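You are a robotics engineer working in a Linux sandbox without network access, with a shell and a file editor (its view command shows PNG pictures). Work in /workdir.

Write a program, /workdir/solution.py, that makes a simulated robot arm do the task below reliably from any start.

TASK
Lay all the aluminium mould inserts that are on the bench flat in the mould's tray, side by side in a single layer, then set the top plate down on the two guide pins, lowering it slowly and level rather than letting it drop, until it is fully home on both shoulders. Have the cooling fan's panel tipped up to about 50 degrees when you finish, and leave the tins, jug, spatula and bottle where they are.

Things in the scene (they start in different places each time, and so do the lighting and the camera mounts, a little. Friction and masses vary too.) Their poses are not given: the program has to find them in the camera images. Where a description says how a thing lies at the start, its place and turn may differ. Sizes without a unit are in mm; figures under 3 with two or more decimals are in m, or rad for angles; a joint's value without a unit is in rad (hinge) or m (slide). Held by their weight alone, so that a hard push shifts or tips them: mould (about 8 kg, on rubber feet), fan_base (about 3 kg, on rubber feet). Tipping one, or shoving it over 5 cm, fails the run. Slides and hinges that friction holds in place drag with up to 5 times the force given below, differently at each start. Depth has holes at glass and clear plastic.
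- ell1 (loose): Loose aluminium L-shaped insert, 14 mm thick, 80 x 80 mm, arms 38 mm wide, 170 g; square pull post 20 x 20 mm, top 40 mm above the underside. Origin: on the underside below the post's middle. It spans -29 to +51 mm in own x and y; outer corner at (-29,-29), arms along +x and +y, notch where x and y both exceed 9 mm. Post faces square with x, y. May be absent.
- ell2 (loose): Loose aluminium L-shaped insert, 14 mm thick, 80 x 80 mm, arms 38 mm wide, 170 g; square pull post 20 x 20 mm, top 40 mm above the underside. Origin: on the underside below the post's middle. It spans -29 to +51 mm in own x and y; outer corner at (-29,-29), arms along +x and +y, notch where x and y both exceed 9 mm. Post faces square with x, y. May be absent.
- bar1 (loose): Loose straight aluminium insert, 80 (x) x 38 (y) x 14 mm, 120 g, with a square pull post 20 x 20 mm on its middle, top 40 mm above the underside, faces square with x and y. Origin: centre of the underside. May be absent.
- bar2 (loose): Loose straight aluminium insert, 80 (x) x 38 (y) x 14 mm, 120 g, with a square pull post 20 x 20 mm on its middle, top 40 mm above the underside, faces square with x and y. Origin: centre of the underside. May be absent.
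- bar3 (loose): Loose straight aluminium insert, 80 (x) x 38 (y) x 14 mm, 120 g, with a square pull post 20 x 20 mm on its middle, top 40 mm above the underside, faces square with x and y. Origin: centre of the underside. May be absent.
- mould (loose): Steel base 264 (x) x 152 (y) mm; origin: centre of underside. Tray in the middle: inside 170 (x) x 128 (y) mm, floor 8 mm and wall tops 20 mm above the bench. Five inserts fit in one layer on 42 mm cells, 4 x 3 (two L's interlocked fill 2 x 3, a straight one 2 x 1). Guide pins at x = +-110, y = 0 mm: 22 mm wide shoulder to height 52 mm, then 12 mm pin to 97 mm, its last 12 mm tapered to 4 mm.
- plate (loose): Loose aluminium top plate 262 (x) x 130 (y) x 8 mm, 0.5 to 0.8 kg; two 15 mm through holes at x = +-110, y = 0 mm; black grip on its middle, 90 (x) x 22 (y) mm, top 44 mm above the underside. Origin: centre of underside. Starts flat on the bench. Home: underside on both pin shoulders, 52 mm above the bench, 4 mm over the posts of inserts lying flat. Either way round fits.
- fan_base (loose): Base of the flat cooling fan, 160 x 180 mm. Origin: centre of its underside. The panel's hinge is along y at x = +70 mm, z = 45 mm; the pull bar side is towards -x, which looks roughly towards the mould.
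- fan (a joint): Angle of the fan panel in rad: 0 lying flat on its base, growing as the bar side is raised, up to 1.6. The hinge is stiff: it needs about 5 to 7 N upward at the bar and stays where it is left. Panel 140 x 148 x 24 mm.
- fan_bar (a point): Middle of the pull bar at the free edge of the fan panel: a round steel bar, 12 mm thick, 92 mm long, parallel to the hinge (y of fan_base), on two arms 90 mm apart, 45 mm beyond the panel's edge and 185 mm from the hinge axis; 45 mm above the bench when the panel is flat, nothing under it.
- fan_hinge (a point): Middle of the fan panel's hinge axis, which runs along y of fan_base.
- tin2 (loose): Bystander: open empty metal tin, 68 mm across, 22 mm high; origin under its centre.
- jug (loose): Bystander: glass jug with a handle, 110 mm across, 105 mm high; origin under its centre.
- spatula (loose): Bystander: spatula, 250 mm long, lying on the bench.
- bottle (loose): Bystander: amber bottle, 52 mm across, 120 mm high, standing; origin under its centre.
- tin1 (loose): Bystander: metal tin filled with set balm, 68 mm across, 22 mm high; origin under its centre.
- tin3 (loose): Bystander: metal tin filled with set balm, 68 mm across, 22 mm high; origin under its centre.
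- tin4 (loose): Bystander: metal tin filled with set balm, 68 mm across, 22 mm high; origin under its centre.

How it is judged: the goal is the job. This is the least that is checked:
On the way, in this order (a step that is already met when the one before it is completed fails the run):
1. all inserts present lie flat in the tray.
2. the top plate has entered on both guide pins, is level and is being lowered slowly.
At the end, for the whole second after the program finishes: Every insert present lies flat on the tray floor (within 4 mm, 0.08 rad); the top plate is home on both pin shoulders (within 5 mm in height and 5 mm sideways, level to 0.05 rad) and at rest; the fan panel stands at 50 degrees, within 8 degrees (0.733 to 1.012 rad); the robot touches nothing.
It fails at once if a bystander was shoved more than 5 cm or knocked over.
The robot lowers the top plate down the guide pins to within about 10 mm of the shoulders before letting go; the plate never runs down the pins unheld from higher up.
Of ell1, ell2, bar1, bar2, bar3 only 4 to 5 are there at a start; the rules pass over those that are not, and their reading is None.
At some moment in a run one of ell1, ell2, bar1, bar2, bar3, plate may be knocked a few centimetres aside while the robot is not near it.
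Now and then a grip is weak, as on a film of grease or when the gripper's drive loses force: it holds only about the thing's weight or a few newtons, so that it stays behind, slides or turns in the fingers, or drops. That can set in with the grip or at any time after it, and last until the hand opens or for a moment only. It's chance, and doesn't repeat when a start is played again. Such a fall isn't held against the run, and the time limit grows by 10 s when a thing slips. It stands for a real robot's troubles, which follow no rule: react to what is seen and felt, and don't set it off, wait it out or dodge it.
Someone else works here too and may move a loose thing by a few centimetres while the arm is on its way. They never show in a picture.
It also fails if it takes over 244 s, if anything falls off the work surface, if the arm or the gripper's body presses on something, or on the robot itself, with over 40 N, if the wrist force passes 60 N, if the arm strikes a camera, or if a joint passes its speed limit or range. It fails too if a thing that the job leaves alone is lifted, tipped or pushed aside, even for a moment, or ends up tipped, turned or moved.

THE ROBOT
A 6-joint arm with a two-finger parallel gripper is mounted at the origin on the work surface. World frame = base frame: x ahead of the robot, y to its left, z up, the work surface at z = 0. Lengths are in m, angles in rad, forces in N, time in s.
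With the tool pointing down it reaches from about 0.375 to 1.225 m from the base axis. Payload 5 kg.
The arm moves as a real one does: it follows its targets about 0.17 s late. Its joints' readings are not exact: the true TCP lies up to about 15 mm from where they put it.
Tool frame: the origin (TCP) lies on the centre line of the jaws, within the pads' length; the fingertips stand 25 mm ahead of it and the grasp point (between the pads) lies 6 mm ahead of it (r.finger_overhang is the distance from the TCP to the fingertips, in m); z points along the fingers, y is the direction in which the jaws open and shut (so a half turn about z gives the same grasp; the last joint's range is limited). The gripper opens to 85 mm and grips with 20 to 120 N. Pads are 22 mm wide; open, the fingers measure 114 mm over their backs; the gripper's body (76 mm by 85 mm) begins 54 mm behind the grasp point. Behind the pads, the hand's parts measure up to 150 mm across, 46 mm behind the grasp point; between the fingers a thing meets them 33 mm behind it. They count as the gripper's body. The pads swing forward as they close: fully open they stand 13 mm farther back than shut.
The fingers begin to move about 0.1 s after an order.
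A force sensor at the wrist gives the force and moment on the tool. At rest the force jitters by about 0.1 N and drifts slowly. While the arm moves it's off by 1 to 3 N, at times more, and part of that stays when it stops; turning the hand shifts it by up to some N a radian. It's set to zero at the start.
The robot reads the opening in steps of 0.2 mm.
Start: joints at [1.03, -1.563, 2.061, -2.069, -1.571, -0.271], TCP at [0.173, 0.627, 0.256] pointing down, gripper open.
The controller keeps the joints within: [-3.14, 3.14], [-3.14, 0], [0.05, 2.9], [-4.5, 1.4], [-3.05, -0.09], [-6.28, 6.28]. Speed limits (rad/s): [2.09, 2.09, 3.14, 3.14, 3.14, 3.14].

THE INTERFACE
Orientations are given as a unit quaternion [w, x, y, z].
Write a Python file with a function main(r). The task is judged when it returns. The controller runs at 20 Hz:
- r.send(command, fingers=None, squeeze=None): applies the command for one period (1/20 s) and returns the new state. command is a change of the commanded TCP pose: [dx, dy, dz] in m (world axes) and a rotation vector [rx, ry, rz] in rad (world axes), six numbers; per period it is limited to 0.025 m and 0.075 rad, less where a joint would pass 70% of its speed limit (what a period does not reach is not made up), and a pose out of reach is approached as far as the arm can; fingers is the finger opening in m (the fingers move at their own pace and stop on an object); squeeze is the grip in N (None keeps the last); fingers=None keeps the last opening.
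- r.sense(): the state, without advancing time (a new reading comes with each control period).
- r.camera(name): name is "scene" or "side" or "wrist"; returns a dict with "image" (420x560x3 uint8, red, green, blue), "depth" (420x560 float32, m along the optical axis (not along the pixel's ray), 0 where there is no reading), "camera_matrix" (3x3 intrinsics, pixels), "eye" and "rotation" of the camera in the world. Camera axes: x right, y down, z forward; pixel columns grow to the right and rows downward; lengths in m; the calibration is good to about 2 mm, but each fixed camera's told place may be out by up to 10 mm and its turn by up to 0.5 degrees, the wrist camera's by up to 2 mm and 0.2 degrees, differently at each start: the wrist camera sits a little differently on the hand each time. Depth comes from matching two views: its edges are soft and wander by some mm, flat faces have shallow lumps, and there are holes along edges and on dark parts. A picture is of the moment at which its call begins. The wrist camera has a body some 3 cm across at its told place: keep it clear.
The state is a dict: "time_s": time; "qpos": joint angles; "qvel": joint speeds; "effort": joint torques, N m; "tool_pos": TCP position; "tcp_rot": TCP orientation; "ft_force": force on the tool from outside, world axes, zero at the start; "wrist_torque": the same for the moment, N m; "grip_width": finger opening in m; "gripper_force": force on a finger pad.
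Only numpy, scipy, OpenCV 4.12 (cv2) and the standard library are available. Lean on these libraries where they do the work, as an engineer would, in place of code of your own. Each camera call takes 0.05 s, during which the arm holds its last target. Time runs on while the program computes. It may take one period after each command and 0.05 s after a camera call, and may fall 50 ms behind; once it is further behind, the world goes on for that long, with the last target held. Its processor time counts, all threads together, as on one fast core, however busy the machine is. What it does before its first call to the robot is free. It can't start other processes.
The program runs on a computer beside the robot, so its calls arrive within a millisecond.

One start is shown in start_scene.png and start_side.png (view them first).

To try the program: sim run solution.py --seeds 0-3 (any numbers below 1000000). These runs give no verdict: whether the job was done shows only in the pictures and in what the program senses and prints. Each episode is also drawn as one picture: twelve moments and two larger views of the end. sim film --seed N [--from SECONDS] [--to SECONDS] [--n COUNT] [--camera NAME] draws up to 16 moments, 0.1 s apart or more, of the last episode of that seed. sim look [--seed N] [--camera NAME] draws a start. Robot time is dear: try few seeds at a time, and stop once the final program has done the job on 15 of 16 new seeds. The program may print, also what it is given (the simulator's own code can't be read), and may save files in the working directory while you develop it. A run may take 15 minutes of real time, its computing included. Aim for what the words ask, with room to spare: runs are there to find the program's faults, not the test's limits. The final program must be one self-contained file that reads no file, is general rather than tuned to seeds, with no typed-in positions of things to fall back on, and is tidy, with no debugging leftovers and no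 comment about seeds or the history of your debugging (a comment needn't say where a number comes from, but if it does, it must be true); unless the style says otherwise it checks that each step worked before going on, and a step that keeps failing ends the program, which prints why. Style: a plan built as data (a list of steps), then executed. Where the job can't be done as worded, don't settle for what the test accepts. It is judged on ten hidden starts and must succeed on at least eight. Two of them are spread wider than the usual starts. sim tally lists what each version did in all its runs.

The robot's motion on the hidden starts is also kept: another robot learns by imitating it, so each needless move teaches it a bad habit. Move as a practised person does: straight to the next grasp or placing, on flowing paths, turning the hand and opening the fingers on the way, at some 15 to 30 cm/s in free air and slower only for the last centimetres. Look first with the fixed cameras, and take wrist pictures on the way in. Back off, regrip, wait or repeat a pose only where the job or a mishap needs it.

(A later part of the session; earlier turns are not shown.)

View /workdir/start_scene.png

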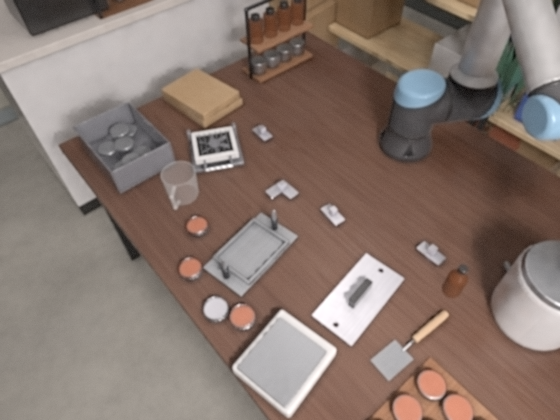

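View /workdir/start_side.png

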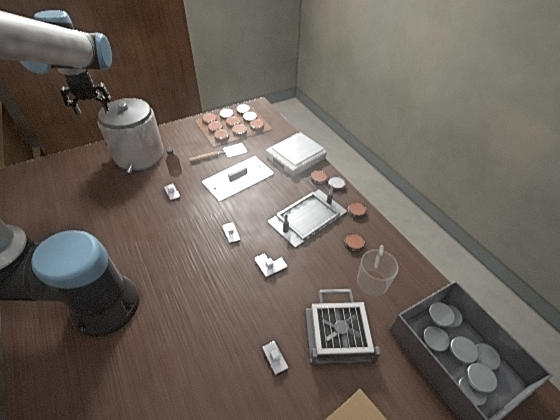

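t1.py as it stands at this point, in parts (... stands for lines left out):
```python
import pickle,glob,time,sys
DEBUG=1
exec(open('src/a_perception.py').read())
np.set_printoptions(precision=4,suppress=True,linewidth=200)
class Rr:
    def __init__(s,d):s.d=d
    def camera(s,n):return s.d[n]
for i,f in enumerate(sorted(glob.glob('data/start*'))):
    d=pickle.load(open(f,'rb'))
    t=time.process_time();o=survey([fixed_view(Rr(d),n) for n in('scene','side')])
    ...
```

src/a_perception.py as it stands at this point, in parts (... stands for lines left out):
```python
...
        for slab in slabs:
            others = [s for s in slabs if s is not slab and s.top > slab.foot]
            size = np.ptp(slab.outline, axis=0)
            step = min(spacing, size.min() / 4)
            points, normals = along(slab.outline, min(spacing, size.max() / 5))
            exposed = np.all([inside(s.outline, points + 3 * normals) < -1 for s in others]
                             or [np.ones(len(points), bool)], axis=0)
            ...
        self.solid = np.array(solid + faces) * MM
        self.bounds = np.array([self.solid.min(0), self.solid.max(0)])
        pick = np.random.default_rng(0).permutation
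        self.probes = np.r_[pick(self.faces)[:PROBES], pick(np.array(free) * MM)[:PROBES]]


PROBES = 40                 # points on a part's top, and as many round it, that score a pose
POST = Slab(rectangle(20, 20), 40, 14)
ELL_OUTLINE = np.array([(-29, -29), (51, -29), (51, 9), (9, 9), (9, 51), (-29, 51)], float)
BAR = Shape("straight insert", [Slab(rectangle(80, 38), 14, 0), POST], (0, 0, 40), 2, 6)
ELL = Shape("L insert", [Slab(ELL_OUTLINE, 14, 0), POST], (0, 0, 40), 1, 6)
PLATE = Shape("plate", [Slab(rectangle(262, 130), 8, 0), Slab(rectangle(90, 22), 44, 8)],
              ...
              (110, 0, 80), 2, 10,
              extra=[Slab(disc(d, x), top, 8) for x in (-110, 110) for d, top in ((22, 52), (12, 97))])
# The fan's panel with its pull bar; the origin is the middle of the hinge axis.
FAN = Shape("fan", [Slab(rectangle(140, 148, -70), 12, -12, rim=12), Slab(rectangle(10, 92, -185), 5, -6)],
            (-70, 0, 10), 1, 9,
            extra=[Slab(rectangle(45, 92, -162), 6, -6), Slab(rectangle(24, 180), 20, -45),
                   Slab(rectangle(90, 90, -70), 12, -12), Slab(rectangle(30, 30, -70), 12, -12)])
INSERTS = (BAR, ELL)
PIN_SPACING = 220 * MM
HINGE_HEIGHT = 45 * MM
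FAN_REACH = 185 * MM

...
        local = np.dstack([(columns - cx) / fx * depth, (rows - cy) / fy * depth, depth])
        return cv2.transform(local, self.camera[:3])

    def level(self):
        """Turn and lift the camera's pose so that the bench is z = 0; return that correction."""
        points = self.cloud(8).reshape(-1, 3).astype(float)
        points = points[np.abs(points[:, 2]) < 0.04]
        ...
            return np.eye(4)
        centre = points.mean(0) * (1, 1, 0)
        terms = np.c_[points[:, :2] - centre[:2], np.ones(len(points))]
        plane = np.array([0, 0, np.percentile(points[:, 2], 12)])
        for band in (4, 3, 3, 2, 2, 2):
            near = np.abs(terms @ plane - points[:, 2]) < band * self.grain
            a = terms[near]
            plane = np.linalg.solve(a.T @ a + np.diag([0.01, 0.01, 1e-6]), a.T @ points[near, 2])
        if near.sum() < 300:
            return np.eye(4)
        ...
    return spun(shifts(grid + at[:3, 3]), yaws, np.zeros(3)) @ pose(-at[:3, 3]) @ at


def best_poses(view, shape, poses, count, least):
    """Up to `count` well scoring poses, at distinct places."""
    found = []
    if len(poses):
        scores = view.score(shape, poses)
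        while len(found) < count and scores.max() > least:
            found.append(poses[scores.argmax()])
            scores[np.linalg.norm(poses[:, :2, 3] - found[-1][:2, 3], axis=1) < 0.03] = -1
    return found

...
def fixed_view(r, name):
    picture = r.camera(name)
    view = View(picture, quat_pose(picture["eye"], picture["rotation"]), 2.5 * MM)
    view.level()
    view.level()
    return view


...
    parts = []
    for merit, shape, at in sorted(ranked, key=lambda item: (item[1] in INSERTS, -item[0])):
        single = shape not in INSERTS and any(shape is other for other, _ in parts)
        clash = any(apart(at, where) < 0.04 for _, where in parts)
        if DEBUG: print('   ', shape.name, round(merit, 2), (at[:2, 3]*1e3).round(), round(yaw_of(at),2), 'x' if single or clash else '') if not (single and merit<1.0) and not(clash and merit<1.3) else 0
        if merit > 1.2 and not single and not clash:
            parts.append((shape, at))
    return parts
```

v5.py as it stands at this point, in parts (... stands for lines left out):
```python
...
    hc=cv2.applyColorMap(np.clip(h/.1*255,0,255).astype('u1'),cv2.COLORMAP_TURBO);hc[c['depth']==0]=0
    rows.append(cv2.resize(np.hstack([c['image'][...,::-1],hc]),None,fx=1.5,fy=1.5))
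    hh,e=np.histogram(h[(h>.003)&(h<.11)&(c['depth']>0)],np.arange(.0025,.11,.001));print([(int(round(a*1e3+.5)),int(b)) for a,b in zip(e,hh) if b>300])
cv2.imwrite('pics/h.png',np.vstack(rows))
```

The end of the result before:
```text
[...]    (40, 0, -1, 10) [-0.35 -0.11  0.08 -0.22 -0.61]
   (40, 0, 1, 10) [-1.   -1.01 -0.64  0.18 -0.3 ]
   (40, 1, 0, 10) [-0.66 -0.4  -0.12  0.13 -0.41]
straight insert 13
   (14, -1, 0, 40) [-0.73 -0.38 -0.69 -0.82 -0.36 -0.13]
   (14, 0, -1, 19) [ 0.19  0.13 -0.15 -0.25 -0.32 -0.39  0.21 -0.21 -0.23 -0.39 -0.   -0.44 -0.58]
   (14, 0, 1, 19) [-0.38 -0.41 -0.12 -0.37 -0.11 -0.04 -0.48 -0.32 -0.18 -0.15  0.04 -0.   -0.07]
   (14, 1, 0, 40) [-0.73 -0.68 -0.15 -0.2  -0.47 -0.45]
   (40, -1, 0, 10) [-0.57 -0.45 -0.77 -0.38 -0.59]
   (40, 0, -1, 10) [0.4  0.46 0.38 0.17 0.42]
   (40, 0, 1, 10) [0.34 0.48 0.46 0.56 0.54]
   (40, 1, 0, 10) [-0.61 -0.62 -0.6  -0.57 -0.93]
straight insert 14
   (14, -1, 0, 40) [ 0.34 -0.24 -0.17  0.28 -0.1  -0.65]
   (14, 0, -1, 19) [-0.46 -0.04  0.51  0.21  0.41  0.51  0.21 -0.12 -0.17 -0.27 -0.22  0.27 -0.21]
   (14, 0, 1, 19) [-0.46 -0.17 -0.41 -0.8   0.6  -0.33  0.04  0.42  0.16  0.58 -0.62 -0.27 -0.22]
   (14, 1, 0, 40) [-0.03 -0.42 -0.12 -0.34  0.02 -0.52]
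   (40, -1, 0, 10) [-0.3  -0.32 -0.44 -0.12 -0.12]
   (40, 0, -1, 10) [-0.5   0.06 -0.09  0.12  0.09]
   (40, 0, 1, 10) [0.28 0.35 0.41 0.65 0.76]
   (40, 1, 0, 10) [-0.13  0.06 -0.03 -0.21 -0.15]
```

```bash
cd /workdir; python3 - <<'E'
s=open('src/a_perception.py').read()
s=s.replace("points, normals = along(slab.outline, min(spacing, size.max() / 5))","points, normals = along(slab.outline, step)")
s=s.replace("step = min(spacing, size.min() / 4)","step = np.clip(size.min() / 4, 4, spacing)")
s=s.replace("PROBES = 40 ","PROBES = 50 ")
s=s.replace("Slab(rectangle(140, 148, -70), 12, -12, rim=12)","Slab(rectangle(142, 148, -69), 12, -12, rim=12)")
s=s.replace('''    def level(self):
        """Turn and lift the camera's pose so that the bench is z = 0; return that correction."""''','''    def level(self, rough=False):
        """Turn and lift the camera's pose so that the bench is z = 0; return that correction."""''')
s=s.replace("np.percentile(points[:, 2], 12)])","np.percentile(points[:, 2], 15) if rough else 0])")
s=s.replace("np.diag([0.01, 0.01, 1e-6])","np.diag([0.1, 0.1, 1e-6])")
s=s.replace("    view.level()\n    view.level()","    view.level(rough=True)\n    view.level()")
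s=s.replace('''def best_poses(view, shape, poses, count, least):
    """Up to `count` well scoring poses, at distinct places."""''','''def best_poses(view, shape, poses, count, least, spacing=0.03):
    """Up to `count` poses that score over `least`, at places `spacing` apart."""''').replace("axis=1) < 0.03] = -1","axis=1) < spacing] = -np.inf")
a=s.index("        clash = any(apart");b=s.index("    return parts")
s=s[:a]+'''        clash = any(other.covers(where, at[None, :3, 3], 0)[0] for other, where in parts)
        if merit > 1.3 and not single and not clash:
            parts.append((shape, at))
'''+s[b:]
s=s.replace('''        self.probes = np.r_[pick(self.faces)[:PROBES], pick(np.array(free) * MM)[:PROBES]]
''','''        self.probes = np.r_[pick(self.faces)[:PROBES], pick(np.array(free) * MM)[:PROBES]]

    def covers(self, at, points, margin):
        """Which points lie over or under the part, or within `margin` of that."""
        distances = cKDTree(moved(at, self.solid)[:, :2]).query(points[:, :2], distance_upper_bound=0.1)[0]
        return distances < margin + 0.012
''')
s=s.replace("Slab(rectangle(90, 90, -70), 12, -12), Slab(rectangle(30, 30, -70), 12, -12)])","*(Slab(rectangle(side, side, -70), 12, -12) for side in (20, 60, 100))])")
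s+='''

def clutter_points(views, parts, hand):
    """Points on whatever else stands on the bench, the robot at `hand` excepted."""
    clouds = []
    for view in views:
        jump = cv2.morphologyEx(np.nan_to_num(view.depth), cv2.MORPH_GRADIENT, np.ones((3, 3)))
        cloud = view.cloud(1)
        clouds.append(cloud[(jump < 0.025) & (cloud[..., 2] > 0.015) & (cloud[..., 2] < 0.3)])
    # Glass gives no depth: it stands where both cameras have a hole.
    grid = np.mgrid[0.1:1.1:0.006, -0.8:0.8:0.006, 0.05:0.06:1].reshape(3, -1).T
    glass = np.ones(len(grid), bool)
    for view in views:
        holes = cv2.morphologyEx(np.uint8(view.holes), cv2.MORPH_OPEN, np.ones((5, 5)))
        glass &= view.read(np.pad(holes[1:-1, 1:-1], 1), *view.project(np.eye(4), grid)[:2]) > 0
    points = np.concatenate([*clouds, grid[glass] * (1, 1, 0) + GLASS_HEIGHT * UP])
    points = points[np.argsort(-points[:, 2])]
    points = points[thinned(points * (1, 1, 0), 0.008)]
    radius = np.hypot(points[:, 0], points[:, 1])
    in_hand = moved(inverse(hand), points)
    keep = (radius > 0.25) & (radius < 1.25) & (points[:, 0] > 0)
    keep &= (np.hypot(in_hand[:, 0], in_hand[:, 1]) > 0.09) | (in_hand[:, 2] > 0.025)
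    for shape, at in parts:
        keep &= ~shape.covers(at, points, 0.006) | (points[:, 2] > GLASS_HEIGHT - MM)
    return points[keep]
'''
s=s.replace("HINGE_HEIGHT = 45","GLASS_HEIGHT = 120 * MM\nHINGE_HEIGHT = 45")
open('src/a_perception.py','w').write(s)
E
cat > src/b_motion.py <<'E'


# ---------------------------------------------------------------- the hand and its way

CRUISE = 0.26               # m/s in free air
CLIMB = 0.16                # m/s on the way up from a part and down to one
TURN_RATE = 0.95            # rad/s
SMOOTHING = 7               # periods over which the aim is averaged, which rounds the corners
MAX_YAW = 4.7
PAD_HALF_WIDTH = 11 * MM


def hand_boxes(opening, load=None):
    """The hand in the tool frame, as rows (x0, x1, y0, y1, foremost z), with a load's corners."""
    w = opening / 2 / MM
    boxes = [(-11, 11, w, w + 14, 25), (-11, 11, -w - 14, -w, 25), (55, 92, -25, 20, -100)]
    boxes += [(-x, x, -y, y, z) for x, y, z in (
        (18, w + 29, -18), (18, min(w + 37, 75), -36), (18, min(w + 45, 75), -52),
        (18, min(w + 54, 75), -66), (38, 43, -48), (55, 55, -150))]
    boxes = np.array(boxes) * MM
    if load is not None:
        (x0, y0, _), (x1, y1, z) = load.min(0), load.max(0)
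        boxes = np.r_[boxes, [(x0, x1, y0, y1, z)]]
    return boxes


def box_gaps(hand, boxes, points):
    """For each box and point near the hand: the gap sideways, and the gap along the fingers."""
    near = points[np.abs(points[:, :2] - hand[:2, 3]).max(1) < 0.2]
    x, y, z = moved(inverse(hand), near).T
    x0, x1, y0, y1, front = boxes.T[:, :, None]
    return np.hypot(np.maximum(x0 - x, x - x1).clip(0), np.maximum(y0 - y, y - y1).clip(0)), z - front


def clearance(hand, boxes, points):
    """The least room that the hand has when it comes straight down to this pose."""
    return np.maximum(*box_gaps(hand, boxes, points)).min(initial=0.1)


def safe_height(vector, boxes, points):
    """The least height at which the hand passes this place with room to spare."""
    beside, below = box_gaps(hand_pose(vector), boxes, points)
    over_things = vector[2] - below[beside < 0.024].min(initial=1.0) + 0.016
    return max(over_things, boxes[:, 4].max() + 0.025)


def arch(start, end, boxes, points):
    """Hand vectors from above `start` to above `end`: straight seen from above, taut over obstacles."""
    gap = end - start
    count = int(max(np.hypot(*gap[:2]) / 0.02, abs(gap[5]) / 0.15)) + 2
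    shares = np.linspace(0, 1, count)
    line = start + shares[:, None] * gap
    heights = np.array([safe_height(vector, boxes, points) for vector in line])
    heights[0] = max(start[2], heights[0] + 0.022)
    heights[-1] = max(end[2], heights[-1] + 0.008)
    line[:, 2] = heights
    corners = [0]
    while corners[-1] < count - 1:
        i = corners[-1]
        corners.append(i + 1 + np.argmax((heights[i + 1:] - heights[i]) / (shares[i + 1:] - shares[i])))
    return line[corners]


def next_vector(matrix, yaw):
    """A hand pose as a vector, reached from `yaw` by the shortest turn that the wrist allows."""
    vector = hand_vector(matrix, yaw)
    if abs(vector[5]) > MAX_YAW:
        vector[5] = wrap(vector[5])
    return vector


def camera_mount(told_mount, picture, opening):
    """The wrist camera's pose on the hand, corrected by where it sees the open pads."""
    points = View(picture, told_mount, MM).cloud(1).reshape(-1, 3)
    x, y, _ = points[(points[:, 2] > -0.02) & (points[:, 2] < 0.004) & (np.abs(points[:, 0]) < 0.016)].T
    errors = []
    for side in (1, -1):
        face = y[(np.abs(x) < 6 * MM) & (np.abs(y - side * opening / 2) < 4 * MM)]
        if len(face) < 50:
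            return told_mount
        front = x[(x > 5 * MM) & (np.abs(y - np.median(face) - side * 3.3 * MM) < 1.5 * MM)]
        if len(front) < 50:
            return told_mount
        errors.append((np.median(front) - PAD_HALF_WIDTH, np.median(face) - side * opening / 2, 0))
    return pose(-np.mean(errors, axis=0)) @ told_mount


class Arm:
    """Moves an aim along `route`, a list of (hand vector, speed), and the hand smoothly after it."""

    def __init__(self, r):
        self.r = r
        self.state = r.sense()
        reading = quat_pose(self.state["tool_pos"], self.state["tcp_rot"])
        self.sent = hand_vector(reading, 0)
        self.bias = np.zeros(6)     # height and lean by the joints' readings, less those seen
        self.fingers, self.squeeze = None, None
        self.forces = deque([np.zeros(3)], maxlen=4)
        picture = r.camera("wrist")
        self.told_mount = inverse(reading) @ quat_pose(picture["eye"], picture["rotation"])
        self.mount = camera_mount(self.told_mount, picture, self.width)
        self.levelled(picture, rough=True)
        self.halt()

    @property
    def time(self):
        return self.state["time_s"]

    @property
    def width(self):
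        return self.state["grip_width"]

    @property
    def force(self):
        return np.array(self.state["ft_force"])

    @property
    def vector(self):
        reading = quat_pose(self.state["tool_pos"], self.state["tcp_rot"])
        return hand_vector(reading, self.sent[5]) - self.bias

    @property
    def hand(self):
        return hand_pose(self.vector)

    def halt(self):
        """Stop where the hand is now."""
        self.route, self.aim = [], self.vector
        self.trail = deque([self.aim + self.bias] * SMOOTHING, maxlen=SMOOTHING)

    def advance(self):
        time = PERIOD
        while self.route and time > 0:
            target, speed = self.route[0]
            gap = target - self.aim
            needed = max(np.linalg.norm(gap[:3]) / speed, np.linalg.norm(gap[3:]) / TURN_RATE, 1e-9)
            self.aim = self.aim + gap * min(1, time / needed)
            if needed <= time:
                self.route.pop(0)
            time -= needed
        self.trail.append(self.aim + self.bias)

    def tick(self, lead=0.0):
        """One control period; `lead` is how many periods' motion to order in advance."""
        self.advance()
        step = np.mean(self.trail, axis=0) + lead * (self.trail[-1] - self.trail[0]) / SMOOTHING - self.sent
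        # The controller drops what exceeds its limits, so stay within them and carry the rest over.
        x, y = self.sent[:2]
        swing = (x * step[1] - y * step[0]) / (x * x + y * y)
        step /= max(1, np.linalg.norm(step[:3]) / 0.024, np.linalg.norm(step[3:]) / 0.073,
                    abs(swing) / 0.068, abs(swing - step[5]) / 0.1)
        turn = hand_pose(self.sent + step)[:3, :3] @ hand_pose(self.sent)[:3, :3].T
        self.sent = self.sent + step
        self.state = self.r.send(np.r_[step[:3], Rotation.from_matrix(turn).as_rotvec()],
                                 self.fingers, self.squeeze)
        self.forces.append(self.force)

    def picture(self, name):
        """Take a picture without breaking the motion; two periods pass."""
        self.tick(lead=0.5)
        picture = self.r.camera(name)
        self.advance()
        self.state = self.r.sense()
        return picture

    def look(self):
        return self.levelled(self.picture("wrist"))

    def levelled(self, picture, rough=False):
        """A wrist view; the bench in it tells the hand's true height and lean."""
        told = quat_pose(picture["eye"], picture["rotation"])
        reading = hand_vector(told @ inverse(self.told_mount), self.sent[5])
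        hand = hand_pose(reading - self.bias)
        view = View(picture, hand @ self.mount, MM)
        self.bias = (reading - hand_vector(view.level(rough) @ hand, reading[5])) * (0, 0, 1, 1, 1, 0)
        view.camera = hand_pose(reading - self.bias) @ self.mount
        return view

    def wait(self, seconds):
        for _ in range(round(seconds / PERIOD)):
            self.tick()

    def follow(self, route):
        """Run along a route until the hand has nearly reached its end."""
        self.route = list(route)
        while self.route:
            self.tick()
        self.wait((SMOOTHING + 2) * PERIOD)
E
cat > src/c_plan.py <<'E'


# ---------------------------------------------------------------- what is where, and the plan

CELL = 42 * MM
TRAY_FLOOR = 8 * MM
PLATE_HOME = 52 * MM
PIN_TOP = 97 * MM
FAN_GOAL = np.radians(50)

# How a part is held: the TCP's height over its origin, the width held, the opening on the way
# in, the squeeze, and how far the fingertips come down past its top.
Hold = namedtuple("Hold", "height width opening squeeze depth")
HOLDS = {BAR: Hold(0.042, 0.020, 0.038, 30, 0.023), ELL: Hold(0.042, 0.020, 0.038, 30, 0.023),
         PLATE: Hold(0.038, 0.022, 0.042, 70, 0.031), FAN: Hold(0.007, 0.012, 0.032, 40, 0.024)}
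RELEASE_GAP = 9 * MM

Slot = namedtuple("Slot", "shape cells pose")       # a place in the tray, in the mould's frame
Step = namedtuple("Step", "action thing how")


def tray_slots():
    """Every way to put one insert on the tray's 4 x 3 cells."""
    tray = set(product(range(4), range(3)))
    slots = []
    for (i, j), quarter in product(sorted(tray), range(4)):
        corner = flat_pose((i - 1.5) * CELL, (j - 1) * CELL, quarter * np.pi / 2, TRAY_FLOOR)
        a, b = np.round(corner[:2, 0]).astype(int)
        for shape, cells, origin in ((BAR, {(i, j), (i + a, j + b)}, (CELL / 2, 0, 0)),
                                     (ELL, {(i, j), (i + a, j + b), (i - b, j + a)}, (0.01, 0.01, 0))):
            if cells <= tray:
                slots.append(Slot(shape, frozenset(cells), corner @ pose(origin)))
    return slots


def tray_layouts(slots):
    """Every way to fill the tray with two L's and three straight inserts, as sets of cell sets."""
    ells, bars = (list({s.cells: 0 for s in slots if s.shape is shape}) for shape in (ELL, BAR))
    return [set(two + three) for two, three in product(combinations(ells, 2), combinations(bars, 3))
            if len(frozenset().union(*two, *three)) == 12]


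SLOTS = tray_slots()
LAYOUTS = tray_layouts(SLOTS)


@dataclass(eq=False)
class Thing:
    shape: Shape
    pose: np.ndarray
    measured: bool = False      # the wrist camera has seen it
    astray: bool = False        # it fell or was left askew, so it may lie anywhere near `pose`
    done: bool = False
    slot: Slot = None
    grip: np.ndarray = None     # its pose in the tool frame, while it is held
    origin: np.ndarray = None   # where it was last picked up

    def __str__(self):
        return self.shape.name


def grasp_pose(thing, quarter):
    """The hand's pose for taking hold of a thing, turned by so many quarter turns against it."""
    at = thing.pose
    if thing.shape is FAN:
        at = flat_pose(*moved(at, np.array([-FAN_REACH, 0, 0]))[:2], yaw_of(at),
                       HINGE_HEIGHT + FAN_REACH * np.sin(fan_angle(at)))
    return at @ flat_pose(0, 0, quarter * np.pi / 2, HOLDS[thing.shape].height) @ POINT_DOWN


def nearest_turn(shape, at, like):
    """Of the poses in which a symmetric part looks the same, the one turned most like `like`."""
    return max((at @ flat_pose(0, 0, 2 * np.pi * k / shape.turns) for k in range(shape.turns)),
               key=lambda option: option[:3, 0] @ like[:3, 0])


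def trusted(fit):
    return fit.support > (0.55 if fit.shape is FAN else 0.75) and fit.seen > 0.12 and fit.loose < 0.9 * MM


def tilted_poses(view, shape, centre, reach):
    """Poses that put the top of a part's post or grip on each flat patch near `centre`."""
    cloud = view.cloud(3)
    smooth = cv2.blur(cloud, (3, 3))
    normals = np.cross(np.gradient(smooth, axis=0), np.gradient(smooth, axis=1))
    normals /= np.linalg.norm(normals, axis=2, keepdims=True) + 1e-12
    mean = cv2.blur(normals, (3, 3))
    usable = ((np.linalg.norm(mean, axis=2) > 0.985) & (mean[..., 2] > 0.5) & (cloud[..., 2] > 0.025)
              & (np.linalg.norm(cloud[..., :2] - centre[:2], axis=2) < reach))
    points, normals = cloud[usable], mean[usable]
    bases = [pose(points[i], lean_to(normals[i] / np.linalg.norm(normals[i]))) for i in thinned(points, 0.006)]
    return spun(np.reshape(bases, (-1, 4, 4)), all_yaws(shape, 0.15), shape.anchor)


class Scene:
    """The things of the job and the clutter round them."""

    def __init__(self, r, hand):
        self.views = {name: fixed_view(r, name) for name in ("scene", "side")}
        parts = survey(list(self.views.values()))
        self.things = [Thing(*part) for part in parts]
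        self.inserts = [thing for thing in self.things if thing.shape in INSERTS]
        self.mould, self.plate, self.fan = (self.only(shape) for shape in (MOULD, PLATE, FAN))
        if len(self.inserts) < 4:
            raise Mishap(f"only {len(self.inserts)} inserts were found")
        self.clutter = clutter_points(list(self.views.values()), parts, hand)
        self.agreements = 0

    def only(self, shape):
        for thing in self.things:
            if thing.shape is shape:
                return thing
        raise Mishap(f"the {shape.name} was not found")

    def obstacles(self, *ignored):
        points = np.concatenate([self.clutter] + [moved(thing.pose, thing.shape.solid) for thing in self.things
                                                  if thing not in ignored and thing.grip is None])
        return points[points[:, 2] > 0.013]

    def locate(self, view, thing):
        """Measure a thing's pose in a wrist view, searching if it is not where it was thought."""
        shape = thing.shape

        def guesses():
            yield shape, thing.pose
            turn, step = (np.pi / shape.turns, 0.2) if shape in INSERTS else (0.48, 0.06)
            yield from ((shape, at) for at in best_poses(
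                view, shape, nudged(thing.pose, 0.066, 0.006, turn, step), 6, 0.1, 0.01))
            if thing.astray:
                yield from ((shape, at) for at in best_poses(
                    view, shape, tilted_poses(view, shape, thing.pose[:3, 3], 0.2), 12, 0.1, 0.01))

        for shape, guess in guesses():
            fit = view.refine(shape, guess, free=True)
            taken = any(other is not thing and other.shape is shape and not other.astray
                        and np.linalg.norm((other.pose - fit.pose)[:3, 3]) < 0.025 for other in self.inserts)
            if trusted(fit) and not taken:
                return nearest_turn(shape, fit.pose, thing.pose)
        return None

    def update(self, thing, at):
        """Take over a pose measured by the wrist camera."""
        x, y, z = at[:3, 3]
        if thing is self.fan:
            at = fan_pose(x, y, yaw_of(at), fan_angle(at))
        elif thing is self.mould or tilt_of(at) < 0.025:
            at = flat_pose(x, y, yaw_of(at), 0 if thing is self.mould else z)
        if not thing.measured and apart(at, thing.pose) < 0.025:
            # The fixed cameras' map is off by about as much for everything else.
            self.agreements += 1
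            shift = (at - thing.pose)[:3, 3] * (1, 1, 0) / self.agreements
            self.clutter = self.clutter + shift
            for other in self.things:
                if not other.measured:
                    other.pose = pose(shift) @ other.pose
        if thing is self.mould:
            for other in self.things:
                if other.done and other is not self.fan:
                    other.pose = at @ inverse(thing.pose) @ other.pose
        thing.pose, thing.measured, thing.astray = at, True, False

    def seat_of(self, insert):
        """The slot in which an insert lies flat, if that leaves room for all the others."""
        at = inverse(self.mould.pose) @ insert.pose
        others = {other.slot.cells for other in self.inserts if other.done and other is not insert}
        for slot in SLOTS:
            if slot.shape is insert.shape and any(others | {slot.cells} <= layout for layout in LAYOUTS):
                errors = np.abs(moved(at, slot.shape.edges) - moved(slot.pose, slot.shape.edges)).max(0)
                if errors[:2].max() < 3.2 * MM and errors[2] < 3 * MM and slot.cells not in others:
                    return slot
        return None


def travel_time(start, goal):
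    """Rough cost in seconds of a move between two hand vectors, and the vector reached."""
    turn = wrap(goal[5] - start[5])
    if abs(start[5] + turn) > MAX_YAW:
        turn -= np.copysign(2 * np.pi, turn)
    seconds = max(np.hypot(*(goal - start)[:2]) / CRUISE, abs(turn) / TURN_RATE) + 0.3 * abs(turn)
    return seconds, np.r_[goal[:5], start[5] + turn]


def crowding(room):
    """Cost in seconds of a pose in which the hand has so little room."""
    return 30 * max(0.0, 1 - room / 0.02) ** 2


def grasp_options(scene, thing, quarters, extra=np.zeros((0, 3))):
    """Ways to take hold of a thing, as (quarter turns, hand vector, cost)."""
    points = np.r_[scene.obstacles(thing), extra]
    boxes = hand_boxes(HOLDS[thing.shape].opening)
    hands = [grasp_pose(thing, quarter) for quarter in quarters]
    return [(quarter, hand_vector(hand, 0), crowding(clearance(hand, boxes, points)))
            for quarter, hand in zip(quarters, hands)]


def plan_inserts(scene, start):
    """Order, grasps and slots that take the least time; returns the steps and the last hand vector."""
    waiting = [insert for insert in scene.inserts if not insert.done]
    grasps = {insert: grasp_options(scene, insert, range(4)) for insert in waiting}
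    tall = scene.obstacles(*scene.inserts)
    tall = tall[(tall[:, 2] > 0.03) & (np.linalg.norm(tall[:, :2] - scene.mould.pose[:2, 3], axis=1) < 0.2)]
    boxes = hand_boxes(HOLDS[BAR].width + RELEASE_GAP)
    placings = {}
    for (index, slot), quarter in product(enumerate(SLOTS), range(4)):
        hand = grasp_pose(Thing(slot.shape, scene.mould.pose @ slot.pose), quarter)
        between_posts = slot.shape is BAR and quarter % 2 == 0
        placings[index, quarter] = hand_vector(hand, 0), crowding(clearance(hand, boxes, tall)) + 8 * between_posts
    beam = [(0.0, start, frozenset(insert.slot.cells for insert in scene.inserts if insert.done), [])]
    for _ in waiting:
        longer = []
        for cost, vector, used, steps in beam:
            vacant = set().union(*(layout - used for layout in LAYOUTS if used <= layout))
            for insert in waiting:
                if any(step.thing is insert for step in steps):
                    continue
                options = []
                for quarter, grasp, grasp_cost in grasps[insert]:
                    fetch, held = travel_time(vector, grasp)
                    for index, slot in enumerate(SLOTS):
                        if slot.shape is insert.shape and slot.cells in vacant:
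                            placing, placing_cost = placings[index, quarter]
                            carry, end = travel_time(held, placing)
                            # Beyond its least cost, so that the awkward inserts are not put off.
                            extra = (fetch + carry + grasp_cost + placing_cost - min(g[2] for g in grasps[insert])
                                     - 2 * apart(insert.pose, scene.mould.pose) / CRUISE)
                            options.append((cost + extra, end, used | {slot.cells},
                                            steps + [Step("pick", insert, quarter), Step("seat", insert, slot)]))
                longer += sorted(options, key=lambda option: option[0])[:8]
        if not longer:
            raise Mishap("the inserts that were found do not fit the tray")
        beam = sorted(longer, key=lambda option: option[0])[:16]
    return beam[0][3], beam[0][1]


def make_plan(scene, start):
    """The steps that are left to do, for a hand that is at the vector `start`."""
    steps, vector = plan_inserts(scene, start)
    plate, fan, mould = scene.plate, scene.fan, scene.mould
    home = mould.pose @ pose(PLATE_HOME * UP)
    # The fan comes last, unless the plate would then be in the way of its bar.
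    free, beside_plate = (grasp_options(scene, fan, (1, 3), extra)
                          for extra in (np.zeros((0, 3)), moved(home, PLATE.solid)))
    fan_first = beside_plate[0][2] > free[0][2] + 6
    for thing in (fan, plate) if fan_first else (plate, fan):
        if not thing.done:
            options = free if thing is fan else grasp_options(scene, plate, (0, 2))
            quarter, grasp, _ = min(options, key=lambda option: travel_time(vector, option[1])[0] + option[2])
            vector = travel_time(vector, grasp)[1]
            steps += [Step("pick", thing, quarter), Step("tip" if thing is fan else "lower", thing, None)]
            if thing is plate:
                placing = grasp_pose(Thing(PLATE, nearest_turn(PLATE, home, plate.pose)), quarter)
                vector = travel_time(vector, hand_vector(placing, 0))[1]
    return steps + [Step("withdraw", None, None)]
E
cat > src/d_steps.py <<'E'


# ---------------------------------------------------------------- the steps

LOOK_INTERVAL = 0.24        # s between wrist pictures on the way in
HOVER = 0.07                # height over a goal from which the hand comes straight down
MAX_MISHAPS = 5             # for any one thing
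TIME_LIMIT = 230

# The last stretch to a goal: its length, the speed on it, how well the hand must be lined up
# before it, and the force that stops it.
Entry = namedtuple("Entry", "length speed slack force")
SEATING = Entry(0.021, 0.04, 0.004, 7)
ON_PINS = Entry(PIN_TOP - PLATE_HOME + 0.006, 0.022, 0.004, 14)


def corners(shape):
    (x0, y0, _), (x1, y1, _) = shape.bounds
    return np.array(list(product((x0, x1), (y0, y1), (0,))))


class Job:
    def __init__(self, r):
        self.arm = Arm(r)
        self.scene = Scene(r, self.arm.hand)
        self.held = None

    def run(self):
        """Execute the plan; after a mishap, recover and plan what is left."""
        mishaps = {}
        plan = make_plan(self.scene, self.arm.aim)
        while plan:
            action, thing, how = plan.pop(0)
            dbg("step", action, thing)
            try:
                getattr(self, action)(thing, how)
            except Mishap as mishap:
                print(f"{self.arm.time:.1f} s: {action} {thing}: {mishap}")
                mishaps[thing] = mishaps.get(thing, 0) + 1
                if mishaps[thing] > MAX_MISHAPS or self.arm.time > TIME_LIMIT:
                    raise Mishap(f"the step '{action} {thing}' keeps failing") from mishap
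                self.recover(thing)
                plan = make_plan(self.scene, self.arm.aim)

    def recover(self, thing):
        raise Mishap("no recovery yet")

    # -- moving

    def route_to(self, end, opening, lift=CLIMB):
        """A route over everything on the bench to the hand vector `end`, or to straight above it."""
        load = moved(self.held.grip, corners(self.held.shape)) if self.held else None
        way = arch(self.arm.aim, end, hand_boxes(opening, load), self.scene.obstacles())
        return [(way[0], lift)] + [(vector, CRUISE) for vector in way[1:]]

    def check_held(self):
        if self.held and self.arm.width < HOLDS[self.held.shape].width - 0.005:
            thing, self.held = self.held, None
            thing.pose = self.arm.hand @ thing.grip
            thing.grip, thing.astray = None, True
            raise Mishap("it slipped out of the fingers")

    def approach(self, target, observe, entry, opening=None):
        """Go to the hand pose `target()` in one motion, correcting it with wrist pictures.

        `observe()` takes a picture if that is of use, and says whether the target is now known.
        Returns the height that was left when the hand arrived or met something.
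        """
        arm = self.arm

        def above(height):
            return goal + np.r_[-hand_pose(goal)[:3, 2] * height, 0, 0, 0]

        def lay_route():
            arm.route = self.route_to(above(HOVER), opening or arm.width) + [(above(entry.length), CLIMB)]

        goal = next_vector(target(), arm.aim[5])
        lay_route()
        start_height = arm.vector[2]
        known, entering, zero = False, False, None
        next_look, deadline = arm.time + LOOK_INTERVAL, np.inf
        usual_force = arm.force
        while True:
            offset = (inverse(hand_pose(goal)) @ arm.hand)[:3, 3]
            aside, height = np.hypot(*offset[:2]), -offset[2]
            if arm.time >= next_look and (zero is None or not known):
                known = observe() or known
                next_look = arm.time + LOOK_INTERVAL - 2 * PERIOD
                change = hand_vector(target(), goal[5]) - goal
                goal = goal + change
                if np.hypot(*change[:2]) > 0.015 or np.abs(change[2:]).max() > 0.15:
                    goal, entering = next_vector(target(), arm.aim[5]), False
                    lay_route()
                else:
                    if len(arm.route) <= 1 + entering:
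                        arm.aim = arm.aim + change
                    tail = len(arm.route) - 2
                    arm.route = [(vector + change * (i >= tail), speed) for i, (vector, speed) in enumerate(arm.route)]
            else:
                arm.tick()
            self.check_held()
            if opening and (arm.vector[2] > start_height + 0.025 or opening < arm.width or aside < 0.01):
                arm.fingers = opening
            if not entering and len(arm.route) <= 1:
                deadline = min(deadline, arm.time + 3)
                if known and aside < entry.slack:
                    entering = True
                    arm.route.append((goal, entry.speed))
                elif arm.time > deadline:
                    raise Mishap("the hand does not line up" if known else "it is not to be seen")
            if zero is None and entering and height < entry.length + 0.006:
                zero = np.mean(arm.forces, axis=0)
            if zero is None:
                usual_force += 0.1 * (arm.force - usual_force)
                if np.linalg.norm(arm.force - usual_force) > 22:
                    arm.halt()
                    raise Mishap("the hand met something on its way")
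            else:
                dbg("   in", round(height * 1e3, 1), (offset[:2] * 1e3).round(1), (arm.force - zero).round(1), np.round(arm.state["wrist_torque"], 2), quiet=True)
                if np.linalg.norm(arm.force - zero) > entry.force:
                    arm.halt()
                    return height
                if height < (0.7 * MM if self.held else 4 * MM):
                    return height

    def watch(self, thing, least):
        """A wrist view if at least so much of the thing would be in it, else None."""
        camera = self.arm.hand @ self.arm.mount
        x, y, z = moved(inverse(camera) @ thing.pose, thing.shape.edges).T
        if np.mean((np.abs(x) < 0.66 * z) & (np.abs(y) < 0.5 * z)) > least:
            return self.arm.look()
        return self.arm.tick()

    def measure_grip(self, view):
        """Update how the held thing sits in the fingers."""
        thing, hand = self.held, view.camera @ inverse(self.arm.mount)
        fit = view.refine(thing.shape, hand @ thing.grip, free=True)
        g = inverse(hand) @ fit.pose
        dbg("   grip", np.round(fit[2:4], 2), round(fit.loose * 1e3, 2), (g[:3, 3] * 1e3).round(1), g[:2, 2].round(3), round(yaw_of(g), 3), round(self.arm.state["gripper_force"]), round(self.arm.width * 1e3, 1))
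        if trusted(fit):
            thing.grip = inverse(hand) @ fit.pose

    def let_go(self):
        thing, arm = self.held, self.arm
        width = arm.width
        arm.fingers = width + RELEASE_GAP
        for _ in range(20):
            arm.tick()
            if arm.width > width + RELEASE_GAP / 4:
                break
        thing.pose = arm.hand @ thing.grip
        self.held, thing.grip = None, None

    # -- the actions that a plan names

    def pick(self, thing, quarter):
        arm, scene, hold = self.arm, self.scene, HOLDS[thing.shape]

        def observe():
            view = self.watch(thing, 0.3)
            at = scene.locate(view, thing) if view else None
            if at is None:
                dbg("   unseen") if view else 0
                return False
            dbg("   seen", (at[:3, 3] * 1e3).round(1), round(yaw_of(at), 3), round(tilt_of(at), 3), (arm.vector[:3] * 1e3).round())
            scene.update(thing, at)
            return apart(arm.hand, grasp_pose(thing, quarter)) < 0.05

        left = self.approach(lambda: grasp_pose(thing, quarter), observe,
                             Entry(hold.depth + 0.004, 0.08, 0.007, 12), hold.opening)
        if left > 0.005:
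            raise Mishap("the fingers met something")
        arm.fingers, arm.squeeze = 0.0, hold.squeeze
        for _ in range(24):
            width = arm.width
            arm.tick()
            dbg("   close", round(arm.width * 1e3, 1), round(arm.state["gripper_force"], 1), arm.force.round(1), quiet=True)
            if arm.width < hold.width + 0.004 and width - arm.width < 0.5 * MM:
                break
        if abs(arm.width - hold.width) > 0.003:
            raise Mishap(f"the fingers closed to {arm.width / MM:.0f} mm")
        # Closing has centred the part between the pads and squared it with them.
        thing.origin, thing.grip = thing.pose, inverse(arm.hand) @ thing.pose
        self.held = thing

    def carry(self, place, entry):
        """Bring the held thing to the pose `place` in the mould's frame; returns the height left."""
        scene, thing = self.scene, self.held
        mould = scene.mould

        def observe():
            view = self.watch(mould, 0.15)
            if view is None:
                return False
            self.measure_grip(view)
            at = scene.locate(view, mould)
            dbg("   mould", None if at is None else ((at[:3, 3] * 1e3).round(1), round(yaw_of(at), 4), (self.arm.vector[:3] * 1e3).round()))
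            if at is not None and (thing is not scene.plate or apart(at, mould.pose) > 0.004):
                scene.update(mould, at)
            return thing is scene.plate or (at is not None and apart(self.arm.hand, at) < 0.12)

        return self.approach(lambda: mould.pose @ place @ inverse(thing.grip), observe, entry)

    def seat(self, insert, slot):
        scene = self.scene
        left = self.carry(slot.pose, SEATING)
        if left > 0.003:
            raise Mishap(f"it is held up {left / MM:.0f} mm above the tray's floor")
        self.let_go()
        view = self.arm.look()
        fit = view.refine(insert.shape, insert.pose, free=True)
        e = inverse(scene.mould.pose @ slot.pose) @ fit.pose
        dbg("   seated", round(left * 1e3, 1), np.round(fit[2:4], 2), round(fit.loose * 1e3, 2), (e[:3, 3] * 1e3).round(1), round(yaw_of(e), 3), round(tilt_of(e), 3))
        insert.pose = fit.pose
        insert.slot = scene.seat_of(insert)
        insert.done = insert.slot is not None
        if not insert.done:
            raise Mishap("it does not lie flat in its place")

    def lower(self, plate, _):
        scene = self.scene
        home = inverse(scene.mould.pose) @ nearest_turn(PLATE, scene.mould.pose @ pose(PLATE_HOME * UP), plate.pose)
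        left = self.carry(home, ON_PINS)
        if left > 0.004:
            raise Mishap(f"it is held up {left / MM:.0f} mm above the shoulders")
        self.let_go()
        fit = self.arm.look().refine(PLATE, plate.pose, free=True)
        e = inverse(scene.mould.pose @ home) @ fit.pose
        dbg("   home", round(left * 1e3, 1), np.round(fit[2:4], 2), round(fit.loose * 1e3, 2), (e[:3, 3] * 1e3).round(1), round(yaw_of(e), 3), round(tilt_of(e), 3))
        plate.pose, plate.done = fit.pose, True

    def tip(self, fan, _):
        """Swing the held bar about the hinge, keeping the hand upright."""
        arm = self.arm
        start, hinge = fan_angle(fan.pose), fan.pose[:3, 3]
        outward = -flat_pose(0, 0, yaw_of(fan.pose))[:3, 0]

        def bar(angle):
            return FAN_REACH * (outward * np.cos(angle) + UP * np.sin(angle))

        base, zero = arm.aim, np.mean(arm.forces, axis=0)
        arm.route = [(base + np.r_[bar(angle) - bar(start), 0, 0, 0], 0.1)
                     for angle in np.linspace(start, FAN_GOAL, 16)[1:]]
        while arm.route or np.linalg.norm((arm.vector - arm.aim)[:3]) > 0.003:
            arm.tick()
            dbg("   fan", (arm.vector[:3] * 1e3).round(1), (arm.force - zero).round(1), round(arm.width * 1e3, 1), quiet=True)
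            self.check_held()
            if np.linalg.norm(arm.force - zero) > 40:
                arm.halt()
                raise Mishap("the panel does not give")
        self.let_go()
        fan.pose = fan_pose(*hinge[:2], yaw_of(-np.outer(outward, np.ones(3))), FAN_GOAL)
        fit = arm.look().refine(FAN, fan.pose, free=True)
        dbg("   fan end", np.round(fit[2:4], 2), round(fit.loose * 1e3, 2), (fit.pose[:3, 3] * 1e3).round(1), np.degrees(fan_angle(fit.pose)))
        fan.done = True

    def withdraw(self, *_):
        self.arm.follow([(self.arm.aim + np.r_[0.06 * UP, 0, 0, 0], CLIMB)])


def main(r):
    try:
        Job(r).run()
    except Mishap as mishap:
        print(f"Stopped: {mishap}")
E
cat > src/z_dev.py <<'E'


# ---- development harness
import os as _os, pickle as _pickle, time as _time, traceback as _tb
_LOG=[];_R=[None]
def dbg(*a,quiet=False):
    line=('%.2f '%_R[0].t)+' '.join(str(x) for x in a).replace('np.float64','').replace('array','')
    _LOG.append(line)
    if a[0] in('step','   seated','   home','   fan end') and a[1]!='pick' and a[0]!='step' or a[0]=='!':print(line)
class _Rec:
    def __init__(s,r):s.r=r;s.t=0;s.log=[];s.pics=[];s.finger_overhang=r.finger_overhang
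    def sense(s):return s.r.sense()
    def send(s,c,f=None,q=None):
        c,f,q=_inject(s,c,f,q)
        st=s.r.send(c,f,q);s.t=st['time_s'];s.log.append((np.array(c),f,st));return st
    def camera(s,n):
        st=s.r.sense();p=s.r.camera(n);s.pics.append((n,st,p));s.t=st['time_s']+.05;return p
def _inject(s,c,f,q):return c,f,q
_main=main
def main(r):
    R=_Rec(r);_R[0]=R
    try:_main(R)
    except Exception:print(_tb.format_exc())
    name='runs/%d_%d'%(_time.time()%100000,_os.getpid())
    print('end %.1f'%R.t,name)
    open(name+'.log','w').write('\n'.join(_LOG)+'\n')
    for n,st,p in R.pics:p['depth']=p['depth'];p['image']=p['image'][::2,::2].copy()
    _pickle.dump((R.log,R.pics),open(name+'.pkl','wb'))
E
mkdir -p runs; cat > build.sh <<'E'
cat src/a_*.py src/b_*.py src/c_*.py src/d_*.py src/z_dev.py > dev.py
cat src/a_*.py src/b_*.py src/c_*.py src/d_*.py | grep -v '^ *dbg(' > solution.py
E
sh build.sh; cat > t3.py <<'E'
import pickle,glob,time,sys
from solution import *
np.set_printoptions(precision=3,suppress=True,linewidth=200)
class Rr:
    def __init__(s,d):s.d=d
    def camera(s,n):return s.d[n]
    def sense(s):return s.d['s']
print(len(SLOTS),len(LAYOUTS));ims=[]
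for i,f in enumerate(sorted(glob.glob('data/start*'))):
    d=pickle.load(open(f,'rb'))
    t=time.process_time();j=Job(Rr(d));t1=time.process_time();p=make_plan(j.scene,j.arm.aim);t2=time.process_time()
    r=j.route_to(next_vector(grasp_pose(p[0].thing,p[0].how),1.3)+[0,0,.07,0,0,0],.085);t3=time.process_time()
    print(i,np.diff([t,t1,t2,t3]),len(j.scene.clutter),[(str(s.thing)[0],s.how,round(grasp_options(j.scene,s.thing,[s.how])[0][2],1)) for s in p if s.action=='pick'],[v[2].round(3).item() for v,_ in r])
    im=np.zeros((340,540,3),'u1');P=j.scene.obstacles();P=P[np.argsort(P[:,2])]
    col=cv2.applyColorMap(np.clip(P[:,2]/.15*255,0,255).astype('u1')[None],cv2.COLORMAP_TURBO)[0]
    for q,c in zip(P,col):cv2.circle(im,(int((q[1]+.8)/.003),int(q[0]/.003)),1,c.tolist(),-1)
    for k,s in enumerate(p):
        if s.action=='pick':
            for H in [grasp_pose(s.thing,s.how)]+([grasp_pose(Thing(s.thing.shape,j.scene.mould.pose@p[k+1].how.pose),s.how)] if p[k+1].how else []):
                a,b,c,e=[(int((q[1]+.8)/.003),int(q[0]/.003)) for q in moved(H,np.array([[0,-.06,0],[0,.06,0],[0,0,0],[.03,0,0]]))]
                cv2.line(im,a,b,(255,255,255));cv2.line(im,c,e,(255,255,255))
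    ims.append(im)
cv2.imwrite('pics/h.png',np.vstack([np.hstack(ims[i*3:i*3+3]) for i in range(4)]))
E
OMP_NUM_THREADS=1 python3 t3.py
```

View /workdir/pics/h.png

```text
58 40
0 [1.273 0.094 0.008] 3867 [('s', 1, 0.0), ('s', 1, 0.0), ('L', 2, 0.0), ('L', 1, 0.0), ('s', 0, 0.0), ('p', 2, 0.0), ('f', 3, 0.0)] [0.288, 0.258, 0.161, 0.112]
1 [1.083 0.103 0.012] 3870 [('L', 2, 0.0), ('s', 3, 0.0), ('s', 3, 0.0), ('L', 3, 0.0), ('s', 0, np.float64(2.9)), ('f', 1, 0.0), ('p', 0, 0.0)] [0.289, 0.254, 0.112]
2 [1.153 0.091 0.007] 3886 [('s', 3, 0.0), ('L', 3, 0.0), ('s', 3, 0.0), ('L', 3, 0.0), ('s', 1, 0.0), ('p', 2, 0.0), ('f', 3, 0.0)] [0.286, 0.255, 0.112]
3 [1.095 0.103 0.01 ] 3797 [('L', 1, 0.0), ('s', 3, 0.0), ('s', 1, 0.0), ('L', 2, 0.0), ('s', 2, 0.0), ('p', 0, 0.0), ('f', 1, 0.0)] [0.287, 0.257, 0.161, 0.112]
4 [1.28  0.085 0.008] 3883 [('L', 3, 0.0), ('s', 1, 0.0), ('s', 1, 0.0), ('s', 1, 0.0), ('p', 2, 0.0), ('f', 3, 0.0)] [0.288, 0.262, 0.257, 0.231, 0.112]
5 [1.151 0.099 0.011] 3831 [('s', 1, 0.0), ('L', 1, 0.0), ('s', 1, 0.0), ('L', 0, 0.0), ('s', 0, 0.0), ('p', 0, 0.0), ('f', 3, 0.0)] [0.289, 0.257, 0.161, 0.112]
6 [1.271 0.098 0.011] 3910 [('s', 1, 0.0), ('s', 1, 0.0), ('s', 1, np.float64(0.0)), ('L', 0, 0.0), ('L', 2, 0.0), ('p', 0, 0.0), ('f', 1, 0.0)] [0.286, 0.257, 0.161, 0.112]
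7 [1.175 0.1   0.01 ] 3777 [('L', 2, 0.0), ('s', 3, 0.0), ('s', 3, np.float64(30.0)), ('L', 1, 0.0), ('s', 1, 0.0), ('p', 0, 0.0), ('f', 3, np.float64(1.9))] [0.286, 0.259, 0.161, 0.112]
8 [1.105 0.081 0.007] 3817 [('s', 3, 0.0), ('s', 3, 0.0), ('s', 3, 0.0), ('L', 2, 0.0), ('f', 3, np.float64(12.7)), ('p', 0, 0.0)] [0.287, 0.258, 0.161, 0.112]
9 [1.158 0.113 0.011] 3818 [('s', 3, 0.0), ('L', 1, 0.0), ('L', 3, 0.0), ('s', 1, np.float64(4.2)), ('s', 1, np.float64(6.1)), ('p', 0, 0.0), ('f', 3, 0.0)] [0.286, 0.112]
10 [1.175 0.079 0.006] 3849 [('L', 3, 0.0), ('s', 3, 0.0), ('s', 3, 0.0), ('s', 0, 0.0), ('p', 2, 0.0), ('f', 3, 0.0)] [0.286, 0.256, 0.112]
11 [1.092 0.102 0.007] 3797 [('s', 3, 0.0), ('s', 1, 0.0), ('s', 1, 0.0), ('L', 0, 0.0), ('L', 3, 0.0), ('p', 2, 0.0), ('f', 1, 0.0)] [0.291, 0.258, 0.161, 0.112]
```

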